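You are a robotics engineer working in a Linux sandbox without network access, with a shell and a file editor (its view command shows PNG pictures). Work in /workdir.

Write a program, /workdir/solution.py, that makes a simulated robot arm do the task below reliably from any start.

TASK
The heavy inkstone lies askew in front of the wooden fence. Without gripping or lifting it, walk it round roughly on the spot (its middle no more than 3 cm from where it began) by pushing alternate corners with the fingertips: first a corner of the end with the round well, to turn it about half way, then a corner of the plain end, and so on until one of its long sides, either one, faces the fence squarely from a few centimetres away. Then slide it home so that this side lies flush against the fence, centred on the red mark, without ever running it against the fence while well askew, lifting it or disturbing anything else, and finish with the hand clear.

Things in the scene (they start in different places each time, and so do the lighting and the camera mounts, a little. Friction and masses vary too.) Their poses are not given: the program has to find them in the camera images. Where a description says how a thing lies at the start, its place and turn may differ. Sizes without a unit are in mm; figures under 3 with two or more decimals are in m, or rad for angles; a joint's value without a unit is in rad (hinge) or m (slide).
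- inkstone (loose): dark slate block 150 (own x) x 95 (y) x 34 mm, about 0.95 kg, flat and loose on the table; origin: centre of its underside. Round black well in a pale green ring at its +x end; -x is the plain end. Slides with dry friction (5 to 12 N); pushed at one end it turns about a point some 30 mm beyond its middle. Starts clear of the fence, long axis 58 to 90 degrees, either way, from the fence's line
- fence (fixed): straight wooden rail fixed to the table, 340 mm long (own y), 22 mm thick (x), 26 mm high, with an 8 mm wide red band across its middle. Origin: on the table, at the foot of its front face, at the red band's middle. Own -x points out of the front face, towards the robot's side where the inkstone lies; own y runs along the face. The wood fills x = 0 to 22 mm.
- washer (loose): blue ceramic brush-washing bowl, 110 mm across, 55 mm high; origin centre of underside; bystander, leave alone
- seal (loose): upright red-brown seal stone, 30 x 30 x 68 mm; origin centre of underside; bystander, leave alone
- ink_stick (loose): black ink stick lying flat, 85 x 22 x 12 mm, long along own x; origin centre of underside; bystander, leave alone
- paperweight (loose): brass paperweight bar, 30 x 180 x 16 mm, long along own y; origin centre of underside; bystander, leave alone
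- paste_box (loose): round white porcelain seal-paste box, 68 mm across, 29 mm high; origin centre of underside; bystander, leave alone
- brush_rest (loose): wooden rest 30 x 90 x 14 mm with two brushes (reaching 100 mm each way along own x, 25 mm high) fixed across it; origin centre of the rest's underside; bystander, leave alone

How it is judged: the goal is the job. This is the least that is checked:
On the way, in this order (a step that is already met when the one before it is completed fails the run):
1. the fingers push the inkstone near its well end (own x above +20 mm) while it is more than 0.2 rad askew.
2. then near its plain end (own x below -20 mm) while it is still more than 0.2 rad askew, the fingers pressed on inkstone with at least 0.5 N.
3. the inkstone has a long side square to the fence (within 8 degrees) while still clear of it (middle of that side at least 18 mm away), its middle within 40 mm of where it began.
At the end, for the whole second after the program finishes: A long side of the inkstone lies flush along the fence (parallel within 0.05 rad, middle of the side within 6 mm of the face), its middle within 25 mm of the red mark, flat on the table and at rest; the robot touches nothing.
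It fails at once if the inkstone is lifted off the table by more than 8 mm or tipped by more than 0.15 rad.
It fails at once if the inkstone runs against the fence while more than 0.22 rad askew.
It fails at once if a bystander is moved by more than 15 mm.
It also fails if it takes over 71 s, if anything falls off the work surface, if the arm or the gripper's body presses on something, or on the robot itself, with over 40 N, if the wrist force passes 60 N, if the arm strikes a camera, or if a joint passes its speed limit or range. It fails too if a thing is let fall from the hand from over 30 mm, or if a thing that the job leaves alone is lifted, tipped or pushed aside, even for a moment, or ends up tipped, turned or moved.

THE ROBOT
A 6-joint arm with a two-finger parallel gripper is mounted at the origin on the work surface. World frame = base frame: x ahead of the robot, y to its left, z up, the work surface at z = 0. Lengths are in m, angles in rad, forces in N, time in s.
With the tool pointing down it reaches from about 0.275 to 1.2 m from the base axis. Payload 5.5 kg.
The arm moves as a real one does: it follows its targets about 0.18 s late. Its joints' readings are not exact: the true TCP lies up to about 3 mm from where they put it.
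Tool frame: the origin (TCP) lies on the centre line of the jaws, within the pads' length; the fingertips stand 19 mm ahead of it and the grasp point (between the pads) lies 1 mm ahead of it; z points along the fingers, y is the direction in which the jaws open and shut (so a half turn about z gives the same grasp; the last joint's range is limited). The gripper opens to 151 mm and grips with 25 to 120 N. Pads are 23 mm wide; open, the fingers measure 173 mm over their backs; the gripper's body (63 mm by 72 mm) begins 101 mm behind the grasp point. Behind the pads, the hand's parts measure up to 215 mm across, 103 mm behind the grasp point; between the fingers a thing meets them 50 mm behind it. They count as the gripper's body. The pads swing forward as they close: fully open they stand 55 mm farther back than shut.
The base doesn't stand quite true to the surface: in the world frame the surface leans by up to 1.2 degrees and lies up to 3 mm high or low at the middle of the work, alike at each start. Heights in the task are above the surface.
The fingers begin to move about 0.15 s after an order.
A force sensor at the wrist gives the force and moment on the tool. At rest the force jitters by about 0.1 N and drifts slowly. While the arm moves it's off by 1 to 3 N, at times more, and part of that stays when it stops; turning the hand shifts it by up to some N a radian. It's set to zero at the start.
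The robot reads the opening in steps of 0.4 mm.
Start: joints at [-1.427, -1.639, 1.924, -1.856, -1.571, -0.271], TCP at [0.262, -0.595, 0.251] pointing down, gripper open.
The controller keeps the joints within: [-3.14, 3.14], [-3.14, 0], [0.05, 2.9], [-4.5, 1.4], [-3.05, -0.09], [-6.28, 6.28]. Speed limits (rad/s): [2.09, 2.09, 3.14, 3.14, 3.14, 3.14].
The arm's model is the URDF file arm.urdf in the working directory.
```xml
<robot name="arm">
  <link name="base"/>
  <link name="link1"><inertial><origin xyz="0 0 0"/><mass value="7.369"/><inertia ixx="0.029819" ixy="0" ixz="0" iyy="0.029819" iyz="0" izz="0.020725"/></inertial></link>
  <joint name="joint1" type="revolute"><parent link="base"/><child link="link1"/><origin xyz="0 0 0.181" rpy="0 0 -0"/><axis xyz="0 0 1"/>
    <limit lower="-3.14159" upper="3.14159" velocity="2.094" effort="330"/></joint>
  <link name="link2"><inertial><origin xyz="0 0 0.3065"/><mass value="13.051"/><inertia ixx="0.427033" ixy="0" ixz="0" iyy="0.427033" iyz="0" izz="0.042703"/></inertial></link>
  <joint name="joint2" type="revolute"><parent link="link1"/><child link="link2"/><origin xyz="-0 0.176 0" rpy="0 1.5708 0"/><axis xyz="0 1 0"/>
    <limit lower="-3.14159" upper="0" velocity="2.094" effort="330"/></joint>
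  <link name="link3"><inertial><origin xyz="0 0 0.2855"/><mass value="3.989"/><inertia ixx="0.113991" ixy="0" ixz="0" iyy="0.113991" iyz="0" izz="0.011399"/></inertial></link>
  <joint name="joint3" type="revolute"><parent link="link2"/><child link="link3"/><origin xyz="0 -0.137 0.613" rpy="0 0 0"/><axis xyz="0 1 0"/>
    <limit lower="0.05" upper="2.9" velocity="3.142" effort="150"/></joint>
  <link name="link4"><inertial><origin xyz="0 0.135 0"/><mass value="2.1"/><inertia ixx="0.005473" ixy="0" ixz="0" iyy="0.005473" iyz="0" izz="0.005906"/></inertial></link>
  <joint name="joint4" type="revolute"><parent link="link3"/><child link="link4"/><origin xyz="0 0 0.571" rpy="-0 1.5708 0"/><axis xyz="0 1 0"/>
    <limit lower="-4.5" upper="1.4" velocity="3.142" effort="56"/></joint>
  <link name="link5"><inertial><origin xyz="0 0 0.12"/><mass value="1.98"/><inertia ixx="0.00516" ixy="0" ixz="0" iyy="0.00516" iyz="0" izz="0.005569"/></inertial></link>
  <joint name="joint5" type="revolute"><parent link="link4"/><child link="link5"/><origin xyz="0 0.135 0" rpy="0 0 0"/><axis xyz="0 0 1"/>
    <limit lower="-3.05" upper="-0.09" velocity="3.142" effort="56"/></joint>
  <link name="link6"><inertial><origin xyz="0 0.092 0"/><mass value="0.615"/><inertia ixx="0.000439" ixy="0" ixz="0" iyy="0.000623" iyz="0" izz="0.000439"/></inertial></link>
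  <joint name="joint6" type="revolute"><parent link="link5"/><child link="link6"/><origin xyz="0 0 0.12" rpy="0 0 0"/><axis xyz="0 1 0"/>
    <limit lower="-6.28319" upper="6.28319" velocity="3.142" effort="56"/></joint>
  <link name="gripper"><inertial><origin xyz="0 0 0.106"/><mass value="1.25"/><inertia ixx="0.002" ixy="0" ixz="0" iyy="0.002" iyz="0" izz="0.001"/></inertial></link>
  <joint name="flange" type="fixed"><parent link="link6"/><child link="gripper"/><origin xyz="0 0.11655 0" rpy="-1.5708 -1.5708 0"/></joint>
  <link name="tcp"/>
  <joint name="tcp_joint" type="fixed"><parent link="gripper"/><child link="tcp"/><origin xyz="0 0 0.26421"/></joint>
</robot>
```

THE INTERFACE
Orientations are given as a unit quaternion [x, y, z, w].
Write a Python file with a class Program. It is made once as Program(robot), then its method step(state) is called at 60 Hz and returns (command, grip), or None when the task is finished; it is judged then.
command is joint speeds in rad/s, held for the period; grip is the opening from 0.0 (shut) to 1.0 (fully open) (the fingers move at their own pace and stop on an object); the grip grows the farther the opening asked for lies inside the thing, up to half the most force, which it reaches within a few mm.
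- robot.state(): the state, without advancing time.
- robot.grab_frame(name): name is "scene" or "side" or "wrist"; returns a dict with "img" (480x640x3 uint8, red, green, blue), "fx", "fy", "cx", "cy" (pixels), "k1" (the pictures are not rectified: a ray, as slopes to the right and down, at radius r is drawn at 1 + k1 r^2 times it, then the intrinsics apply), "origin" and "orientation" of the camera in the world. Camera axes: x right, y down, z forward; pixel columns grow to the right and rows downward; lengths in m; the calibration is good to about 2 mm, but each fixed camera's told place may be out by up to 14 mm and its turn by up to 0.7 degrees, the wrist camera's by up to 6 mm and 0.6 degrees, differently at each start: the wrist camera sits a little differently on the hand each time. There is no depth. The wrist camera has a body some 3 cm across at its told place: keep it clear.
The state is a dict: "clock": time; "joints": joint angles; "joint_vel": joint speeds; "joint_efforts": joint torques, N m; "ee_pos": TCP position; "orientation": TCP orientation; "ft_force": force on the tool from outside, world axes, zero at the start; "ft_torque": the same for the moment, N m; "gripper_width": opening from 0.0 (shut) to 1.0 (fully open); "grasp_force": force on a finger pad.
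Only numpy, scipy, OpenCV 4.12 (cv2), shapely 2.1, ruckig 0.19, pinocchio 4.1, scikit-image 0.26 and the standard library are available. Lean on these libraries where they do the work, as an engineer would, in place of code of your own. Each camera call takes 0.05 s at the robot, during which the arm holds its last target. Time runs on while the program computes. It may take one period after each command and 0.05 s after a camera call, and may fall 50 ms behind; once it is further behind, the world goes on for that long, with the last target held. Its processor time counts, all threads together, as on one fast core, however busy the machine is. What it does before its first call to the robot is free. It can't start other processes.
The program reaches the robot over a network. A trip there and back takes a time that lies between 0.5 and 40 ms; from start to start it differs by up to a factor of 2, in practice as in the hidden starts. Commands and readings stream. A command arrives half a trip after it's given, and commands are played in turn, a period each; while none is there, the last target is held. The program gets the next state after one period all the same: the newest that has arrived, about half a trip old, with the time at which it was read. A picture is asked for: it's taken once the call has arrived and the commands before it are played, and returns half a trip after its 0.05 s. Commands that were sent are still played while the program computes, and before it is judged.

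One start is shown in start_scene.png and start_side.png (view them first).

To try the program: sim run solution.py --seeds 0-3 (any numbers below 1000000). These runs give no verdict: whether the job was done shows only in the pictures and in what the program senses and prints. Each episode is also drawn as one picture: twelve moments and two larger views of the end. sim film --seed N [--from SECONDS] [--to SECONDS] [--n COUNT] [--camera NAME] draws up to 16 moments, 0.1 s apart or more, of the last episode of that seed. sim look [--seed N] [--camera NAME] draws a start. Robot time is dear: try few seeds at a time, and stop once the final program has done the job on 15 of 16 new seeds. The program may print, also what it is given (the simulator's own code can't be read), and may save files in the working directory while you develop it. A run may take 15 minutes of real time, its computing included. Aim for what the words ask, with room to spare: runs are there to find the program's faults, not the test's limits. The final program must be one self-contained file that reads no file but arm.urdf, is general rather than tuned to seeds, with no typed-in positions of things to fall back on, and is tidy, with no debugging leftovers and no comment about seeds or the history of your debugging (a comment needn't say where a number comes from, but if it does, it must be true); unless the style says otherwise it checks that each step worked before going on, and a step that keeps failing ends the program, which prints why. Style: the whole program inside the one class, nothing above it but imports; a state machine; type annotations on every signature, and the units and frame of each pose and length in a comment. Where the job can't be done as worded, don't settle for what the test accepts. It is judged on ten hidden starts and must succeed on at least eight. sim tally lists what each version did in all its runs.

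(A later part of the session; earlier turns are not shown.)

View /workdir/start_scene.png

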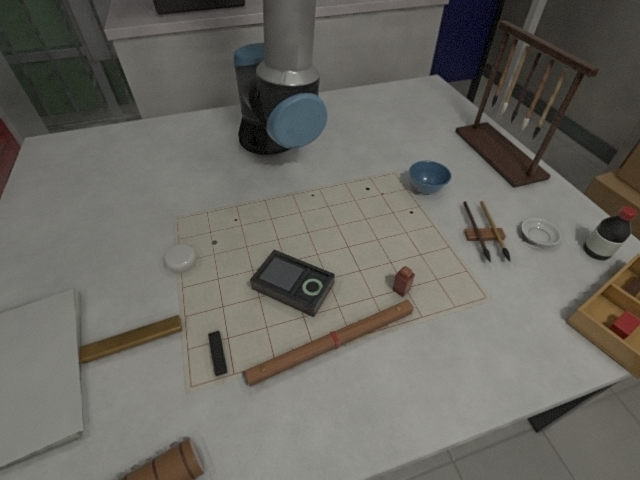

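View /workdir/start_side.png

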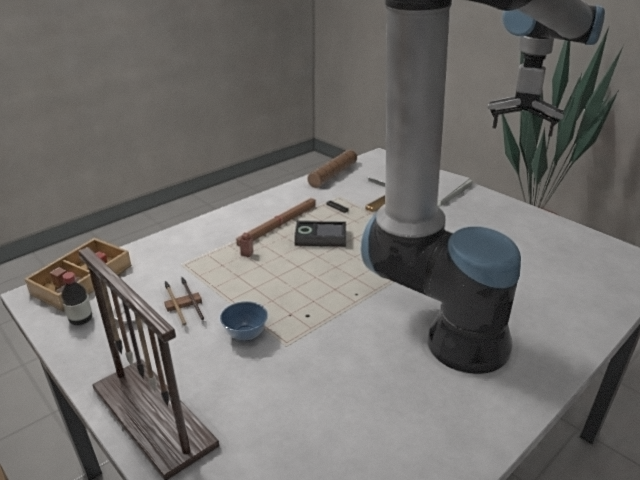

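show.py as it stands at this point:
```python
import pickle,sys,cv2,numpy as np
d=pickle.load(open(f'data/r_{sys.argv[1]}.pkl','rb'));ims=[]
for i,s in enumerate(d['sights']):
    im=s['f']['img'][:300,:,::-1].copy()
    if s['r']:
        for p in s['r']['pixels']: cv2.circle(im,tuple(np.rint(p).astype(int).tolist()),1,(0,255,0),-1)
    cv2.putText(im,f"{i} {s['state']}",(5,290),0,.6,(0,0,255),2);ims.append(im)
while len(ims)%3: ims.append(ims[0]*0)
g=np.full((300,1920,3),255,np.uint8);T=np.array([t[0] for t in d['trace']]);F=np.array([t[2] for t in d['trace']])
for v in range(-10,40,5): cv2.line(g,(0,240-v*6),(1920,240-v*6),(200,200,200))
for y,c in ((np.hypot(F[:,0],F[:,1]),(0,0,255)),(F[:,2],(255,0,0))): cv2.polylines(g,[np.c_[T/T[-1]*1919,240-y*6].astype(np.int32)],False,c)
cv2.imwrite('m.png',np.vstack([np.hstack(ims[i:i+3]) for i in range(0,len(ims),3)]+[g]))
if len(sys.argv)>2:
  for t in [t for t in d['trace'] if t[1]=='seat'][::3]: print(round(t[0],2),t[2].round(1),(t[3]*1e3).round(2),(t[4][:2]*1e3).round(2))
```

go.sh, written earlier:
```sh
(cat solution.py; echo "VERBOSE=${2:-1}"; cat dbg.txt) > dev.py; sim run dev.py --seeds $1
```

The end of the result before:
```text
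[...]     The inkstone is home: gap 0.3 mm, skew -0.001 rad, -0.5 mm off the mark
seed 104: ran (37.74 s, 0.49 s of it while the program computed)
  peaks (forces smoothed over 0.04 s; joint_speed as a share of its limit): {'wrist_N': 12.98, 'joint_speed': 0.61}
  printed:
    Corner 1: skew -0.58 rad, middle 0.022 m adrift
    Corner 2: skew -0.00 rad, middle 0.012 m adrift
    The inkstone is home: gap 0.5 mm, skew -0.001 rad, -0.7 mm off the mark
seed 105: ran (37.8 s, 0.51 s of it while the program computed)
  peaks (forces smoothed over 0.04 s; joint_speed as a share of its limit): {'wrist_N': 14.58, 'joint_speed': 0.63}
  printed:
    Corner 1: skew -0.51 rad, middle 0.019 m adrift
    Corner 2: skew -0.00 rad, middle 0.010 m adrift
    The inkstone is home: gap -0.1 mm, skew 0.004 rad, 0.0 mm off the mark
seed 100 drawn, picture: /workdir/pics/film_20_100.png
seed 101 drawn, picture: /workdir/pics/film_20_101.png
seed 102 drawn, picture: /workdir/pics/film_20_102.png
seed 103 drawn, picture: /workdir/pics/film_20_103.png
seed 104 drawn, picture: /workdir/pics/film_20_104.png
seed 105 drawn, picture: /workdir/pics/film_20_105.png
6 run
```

```bash
cd /workdir; sim run solution.py --seeds 106-110 | grep -v drawn
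```

```text
seed 106: ran (38.22 s, 0.55 s of it while the program computed)
  peaks (forces smoothed over 0.04 s; joint_speed as a share of its limit): {'wrist_N': 13.2, 'joint_speed': 0.64}
  printed:
    Corner 1: skew -0.71 rad, middle 0.026 m adrift
    Corner 2: skew -0.00 rad, middle 0.018 m adrift
    The inkstone is home: gap 0.5 mm, skew 0.000 rad, -0.6 mm off the mark
seed 107: ran (34.4 s, 0.51 s of it while the program computed)
  peaks (forces smoothed over 0.04 s; joint_speed as a share of its limit): {'wrist_N': 12.13, 'joint_speed': 0.61}
  printed:
    Corner 1: skew -0.30 rad, middle 0.009 m adrift
    Corner 2: skew 0.00 rad, middle 0.004 m adrift
    The inkstone is home: gap 0.4 mm, skew 0.001 rad, -0.1 mm off the mark
seed 108: ran (36.05 s, 0.51 s of it while the program computed)
  peaks (forces smoothed over 0.04 s; joint_speed as a share of its limit): {'wrist_N': 13.01, 'joint_speed': 0.62}
  printed:
    Corner 1: skew -0.32 rad, middle 0.012 m adrift
    Corner 2: skew 0.00 rad, middle 0.004 m adrift
    The inkstone is home: gap 0.3 mm, skew 0.000 rad, -0.7 mm off the mark
seed 109: ran (37.68 s, 0.52 s of it while the program computed)
  peaks (forces smoothed over 0.04 s; joint_speed as a share of its limit): {'wrist_N': 14.09, 'joint_speed': 0.63}
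  printed:
    Corner 1: skew -0.53 rad, middle 0.020 m adrift
    Corner 2: skew -0.00 rad, middle 0.010 m adrift
    The inkstone is home: gap 0.3 mm, skew 0.000 rad, -0.5 mm off the mark
seed 110: ran (37.05 s, 0.52 s of it while the program computed)
  peaks (forces smoothed over 0.04 s; joint_speed as a share of its limit): {'wrist_N': 14.75, 'joint_speed': 0.6}
  printed:
    Corner 1: skew -0.42 rad, middle 0.016 m adrift
    Corner 2: skew -0.00 rad, middle 0.007 m adrift
    The inkstone is home: gap 0.3 mm, skew 0.001 rad, -0.8 mm off the mark
5 run
```

```bash
cd /workdir; sim run solution.py --seeds 111-115 | grep -v drawn; sim tally; python3 -c "
import cv2,glob,numpy as np
I=[cv2.imread(glob.glob(f'pics/film_*_{s}.png')[0]) for s in range(100,116)]
W=[cv2.resize(i[675:925,:600],(480,200)) for i in I]
D=[cv2.resize(np.hstack([i[40:225,20:260],cv2.absdiff(i[40:225,20:260],i[490:675,920:1160]).clip(0,63)*4]),(480,185)) for i in I]
cv2.imwrite('m.png',np.vstack([np.hstack([np.vstack([W[k],D[k]]) for k in range(j,j+4)]) for j in range(0,16,4)]))"
```

View /workdir/m.png

```text
seed 111: ran (34.61 s, 0.51 s of it while the program computed)
  peaks (forces smoothed over 0.04 s; joint_speed as a share of its limit): {'wrist_N': 10.51, 'joint_speed': 0.61}
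  printed:
    Corner 1: skew -0.30 rad, middle 0.010 m adrift
    Corner 2: skew 0.00 rad, middle 0.003 m adrift
    The inkstone is home: gap 0.4 mm, skew 0.001 rad, -0.0 mm off the mark
seed 112: ran (40.02 s, 0.48 s of it while the program computed)
  peaks (forces smoothed over 0.04 s; joint_speed as a share of its limit): {'wrist_N': 11.64, 'joint_speed': 0.61}
  printed:
    Corner 1: skew -0.67 rad, middle 0.025 m adrift
    Corner 2: skew -0.00 rad, middle 0.016 m adrift
    The inkstone is home: gap 0.3 mm, skew -0.003 rad, 0.0 mm off the mark
seed 113: ran (34.3 s, 0.55 s of it while the program computed)
  peaks (forces smoothed over 0.04 s; joint_speed as a share of its limit): {'wrist_N': 3.81, 'joint_speed': 0.61}
  printed:
    Corner 1: skew -0.73 rad, middle 0.026 m adrift
    Corner 2: skew 0.00 rad, middle 0.018 m adrift
    Stopping in state slide: the wrist camera has lost the inkstone
seed 114: ran (37.34 s, 0.5 s of it while the program computed)
  peaks (forces smoothed over 0.04 s; joint_speed as a share of its limit): {'wrist_N': 13.29, 'joint_speed': 0.62}
  printed:
    Corner 1: skew -0.53 rad, middle 0.020 m adrift
    Corner 2: skew -0.00 rad, middle 0.010 m adrift
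    The inkstone is home: gap 0.3 mm, skew -0.003 rad, -0.7 mm off the mark
seed 115: ran (37.88 s, 0.53 s of it while the program computed)
  peaks (forces smoothed over 0.04 s; joint_speed as a share of its limit): {'wrist_N': 15.1, 'joint_speed': 0.64}
  printed:
    Corner 1: skew -0.59 rad, middle 0.022 m adrift
    Corner 2: skew 0.00 rad, middle 0.013 m adrift
    The inkstone is home: gap 0.8 mm, skew 0.009 rad, -0.6 mm off the mark
5 run
version 1, probe.py: 1 runs, on seeds 1; peak wrist force 0 N, highest fall 0 mm, largest shift of a thing to be left alone 0 mm
version 2, probe.py: 4 runs, on seeds 1-4; peak wrist force 2 N, highest fall 0 mm, largest shift of a thing to be left alone 0 mm
version 3, dev.py: 1 runs, on seeds 1; peak wrist force 0 N, highest fall 0 mm, largest shift of a thing to be left alone 0 mm
version 4, dev.py: 1 runs, on seeds 2; peak wrist force 34 N, highest fall 0 mm, largest shift of a thing to be left alone 0 mm
version 5, exp.py: 2 runs, on seeds 3-4; peak wrist force 2 N, highest fall 0 mm, largest shift of a thing to be left alone 0 mm
version 6, dev.py: 3 runs, on seeds 21-23; peak wrist force 17 N, highest fall 0 mm, largest shift of a thing to be left alone 0 mm
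version 7, dev.py: 2 runs, on seeds 20-21; peak wrist force 15 N, highest fall 0 mm, largest shift of a thing to be left alone 0 mm
version 8, solution.py as it stands: 16 runs, on seeds 100-115; peak wrist force 15 N, highest fall 2 mm, largest shift of a thing to be left alone 69 mm
```

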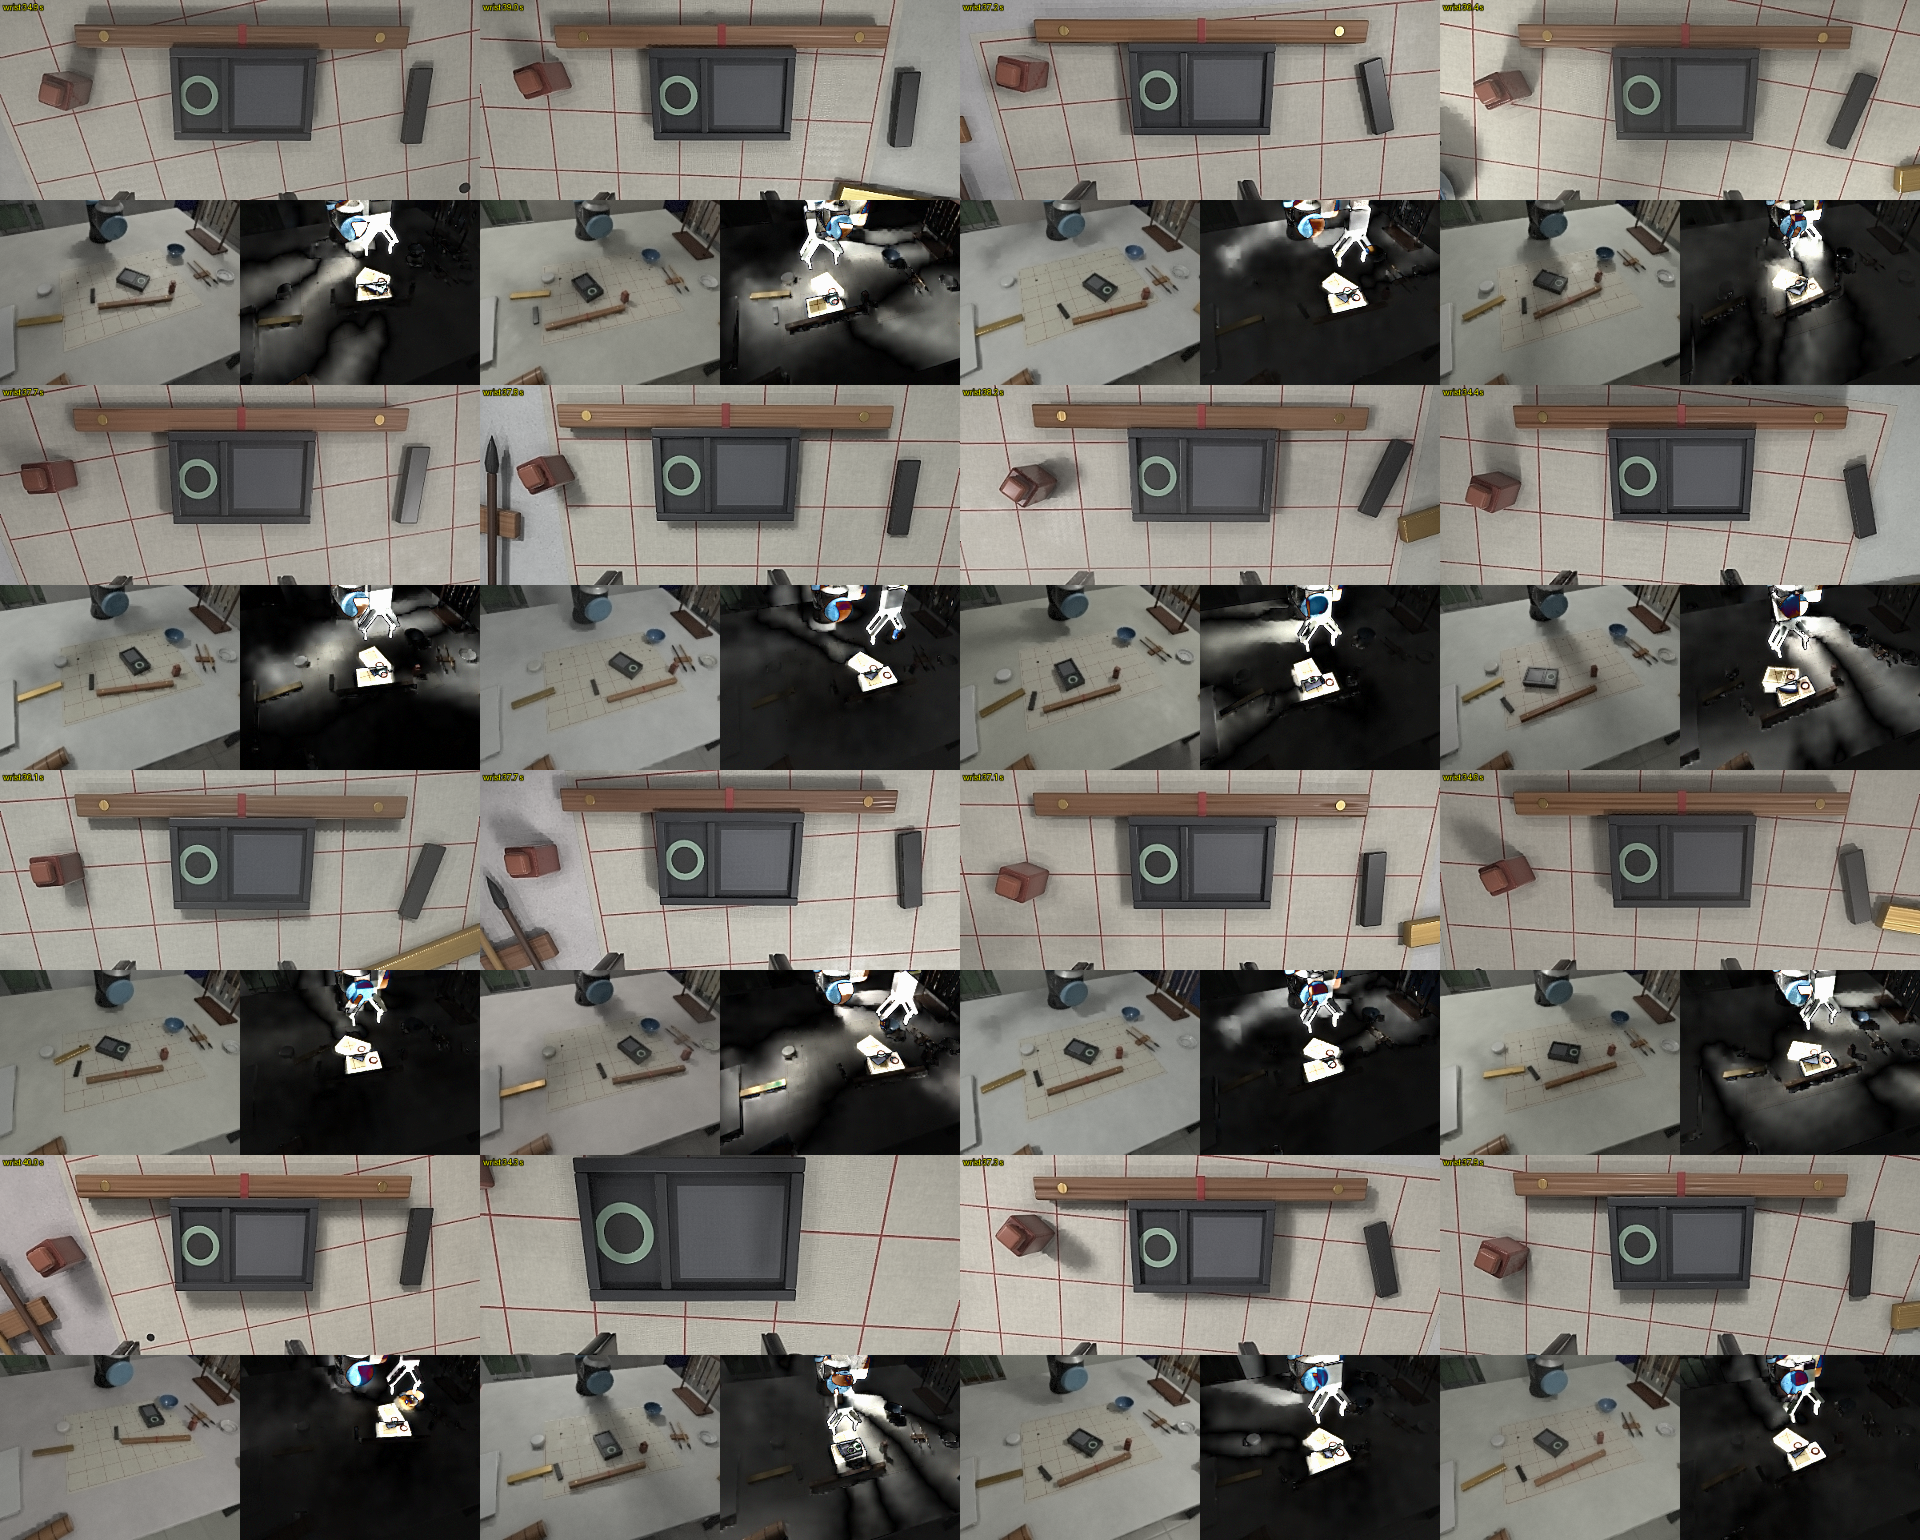

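```bash
cd /workdir; sim film --seed 112 --from 10 --to 32 --n 12 --camera scene; sim look --seed 112 --camera scene;  sim look --seed 108 --camera scene; sh go.sh 113; ls -t pics | head -5
```

```text
picture: /workdir/pics/part_0_112.png
picture: /workdir/pics/look_26.png
picture: /workdir/pics/look_27.png
seed 113: ran (34.3 s, 0.55 s of it while the program computed)
  peaks (forces smoothed over 0.04 s; joint_speed as a share of its limit): {'wrist_N': 3.81, 'joint_speed': 0.61}
  printed:
    cal True [-0.0009  0.0062  0.0013  0.0025 -0.0075 -0.0044] [0.0003 0.0096 0.004 ] [ 0.526  -0.0018] [0.29, 0.34, 0.21, 0.29]
    cal True [-0.0009  0.0062  0.0013  0.0025 -0.0076 -0.0042] [0.0003 0.0096 0.0037] [ 0.526  -0.0018] [0.28, 0.35, 0.2, 0.31]
    9.6 take_corner rel [-146.6   39.6    7.8] err [ 0.  -0.1 -0. ] hand [ 61.8 -71.3 118.7] drift 0.1 F [-0.4 -0.3 -0.2] 103
    12.3 turn rel [-146.    46.1   17.6] err [-0.3 -0.1 -0.5] hand [ 62.6 -61.8 119.1] drift 6.4 F [-1.5 -1.4  0.6] 83
    13.4 turn rel [-146.3   52.8   28.1] err [-0. -0. -0.] hand [ 62.6 -61.8 119.1] drift 13.1 F [-1.3 -1.3  0.4] 83
    14.6 turn rel [-147.8   59.5   38.5] err [ 0.  0. -0.] hand [ 62.6 -61.8 119.1] drift 19.8 F [-1.4 -1.3  0.7] 82
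    15.7 turn rel [-150.2   65.4   48.4] err [ 0. -0.  0.] hand [ 62.5 -61.8 119.1] drift 26.0 F [-1.1 -1.3  0.1] 82
    Corner 1: skew -0.73 rad, middle 0.026 m adrift
    19.6 take_corner rel [-150.8   65.4   48.5] err [-0.3  0.5  0.1] hand [-61.3  71.  -61.4] drift 26.1 F [-0.4  0.4  0.2] 87
    22.3 turn rel [-147.3   60.    58.7] err [ 0.1  0.2 -0.2] hand [-62.   61.9 -61.1] drift 20.3 F [0.9 2.  1.1] 65
    23.4 turn rel [-142.6   55.1   69.1] err [ 0.  -0.  -0.1] hand [-62.1  61.9 -61.1] drift 15.9 F [0.7 2.  1.4] 65
    24.4 turn rel [-137.    51.1   79.5] err [ 0.1 -0.  -0. ] hand [-62.2  61.9 -61. ] drift 14.9 F [1.1 1.9 1.1] 65
    25.4 turn rel [-130.8   48.3   90. ] err [ 0.1 -0.   0. ] hand [-62.4  61.9 -61.1] drift 17.9 F [0.9 1.8 1.1] 66
    Corner 2: skew 0.00 rad, middle 0.018 m adrift
    27.8 take_side rel [-130.6   48.6   90.2] err [ 0.3 -0.3  0.2] hand [ -0.1  68.3 -90.2] drift 18.3 F [ 0.2  0.3 -0.2] 109
    Stopping in state slide: the wrist camera has lost the inkstone
    log 1.0348-0.1378 corners 2 maxdrift 26.0 start [-0.1466  0.0396  0.1367]
seed 113 drawn, picture: /workdir/pics/film_31_113.png
1 run
film_31_113.png
look_27.png
look_26.png
part_0_112.png
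film_30_115.png
```

```bash
cd /workdir; python3 show.py 1.0348-0.1378; python3 -c "
import cv2,numpy as np
m=cv2.imread('m.png')[-1200:-300];l=np.hstack([cv2.resize(cv2.imread(f'pics/look_{i}.png'),None,fx=1.5,fy=1.5) for i in (26,27)]);cv2.imwrite('m.png',np.vstack([m,l]))"
```

View /workdir/m.png

View /workdir/pics/part_0_112.png

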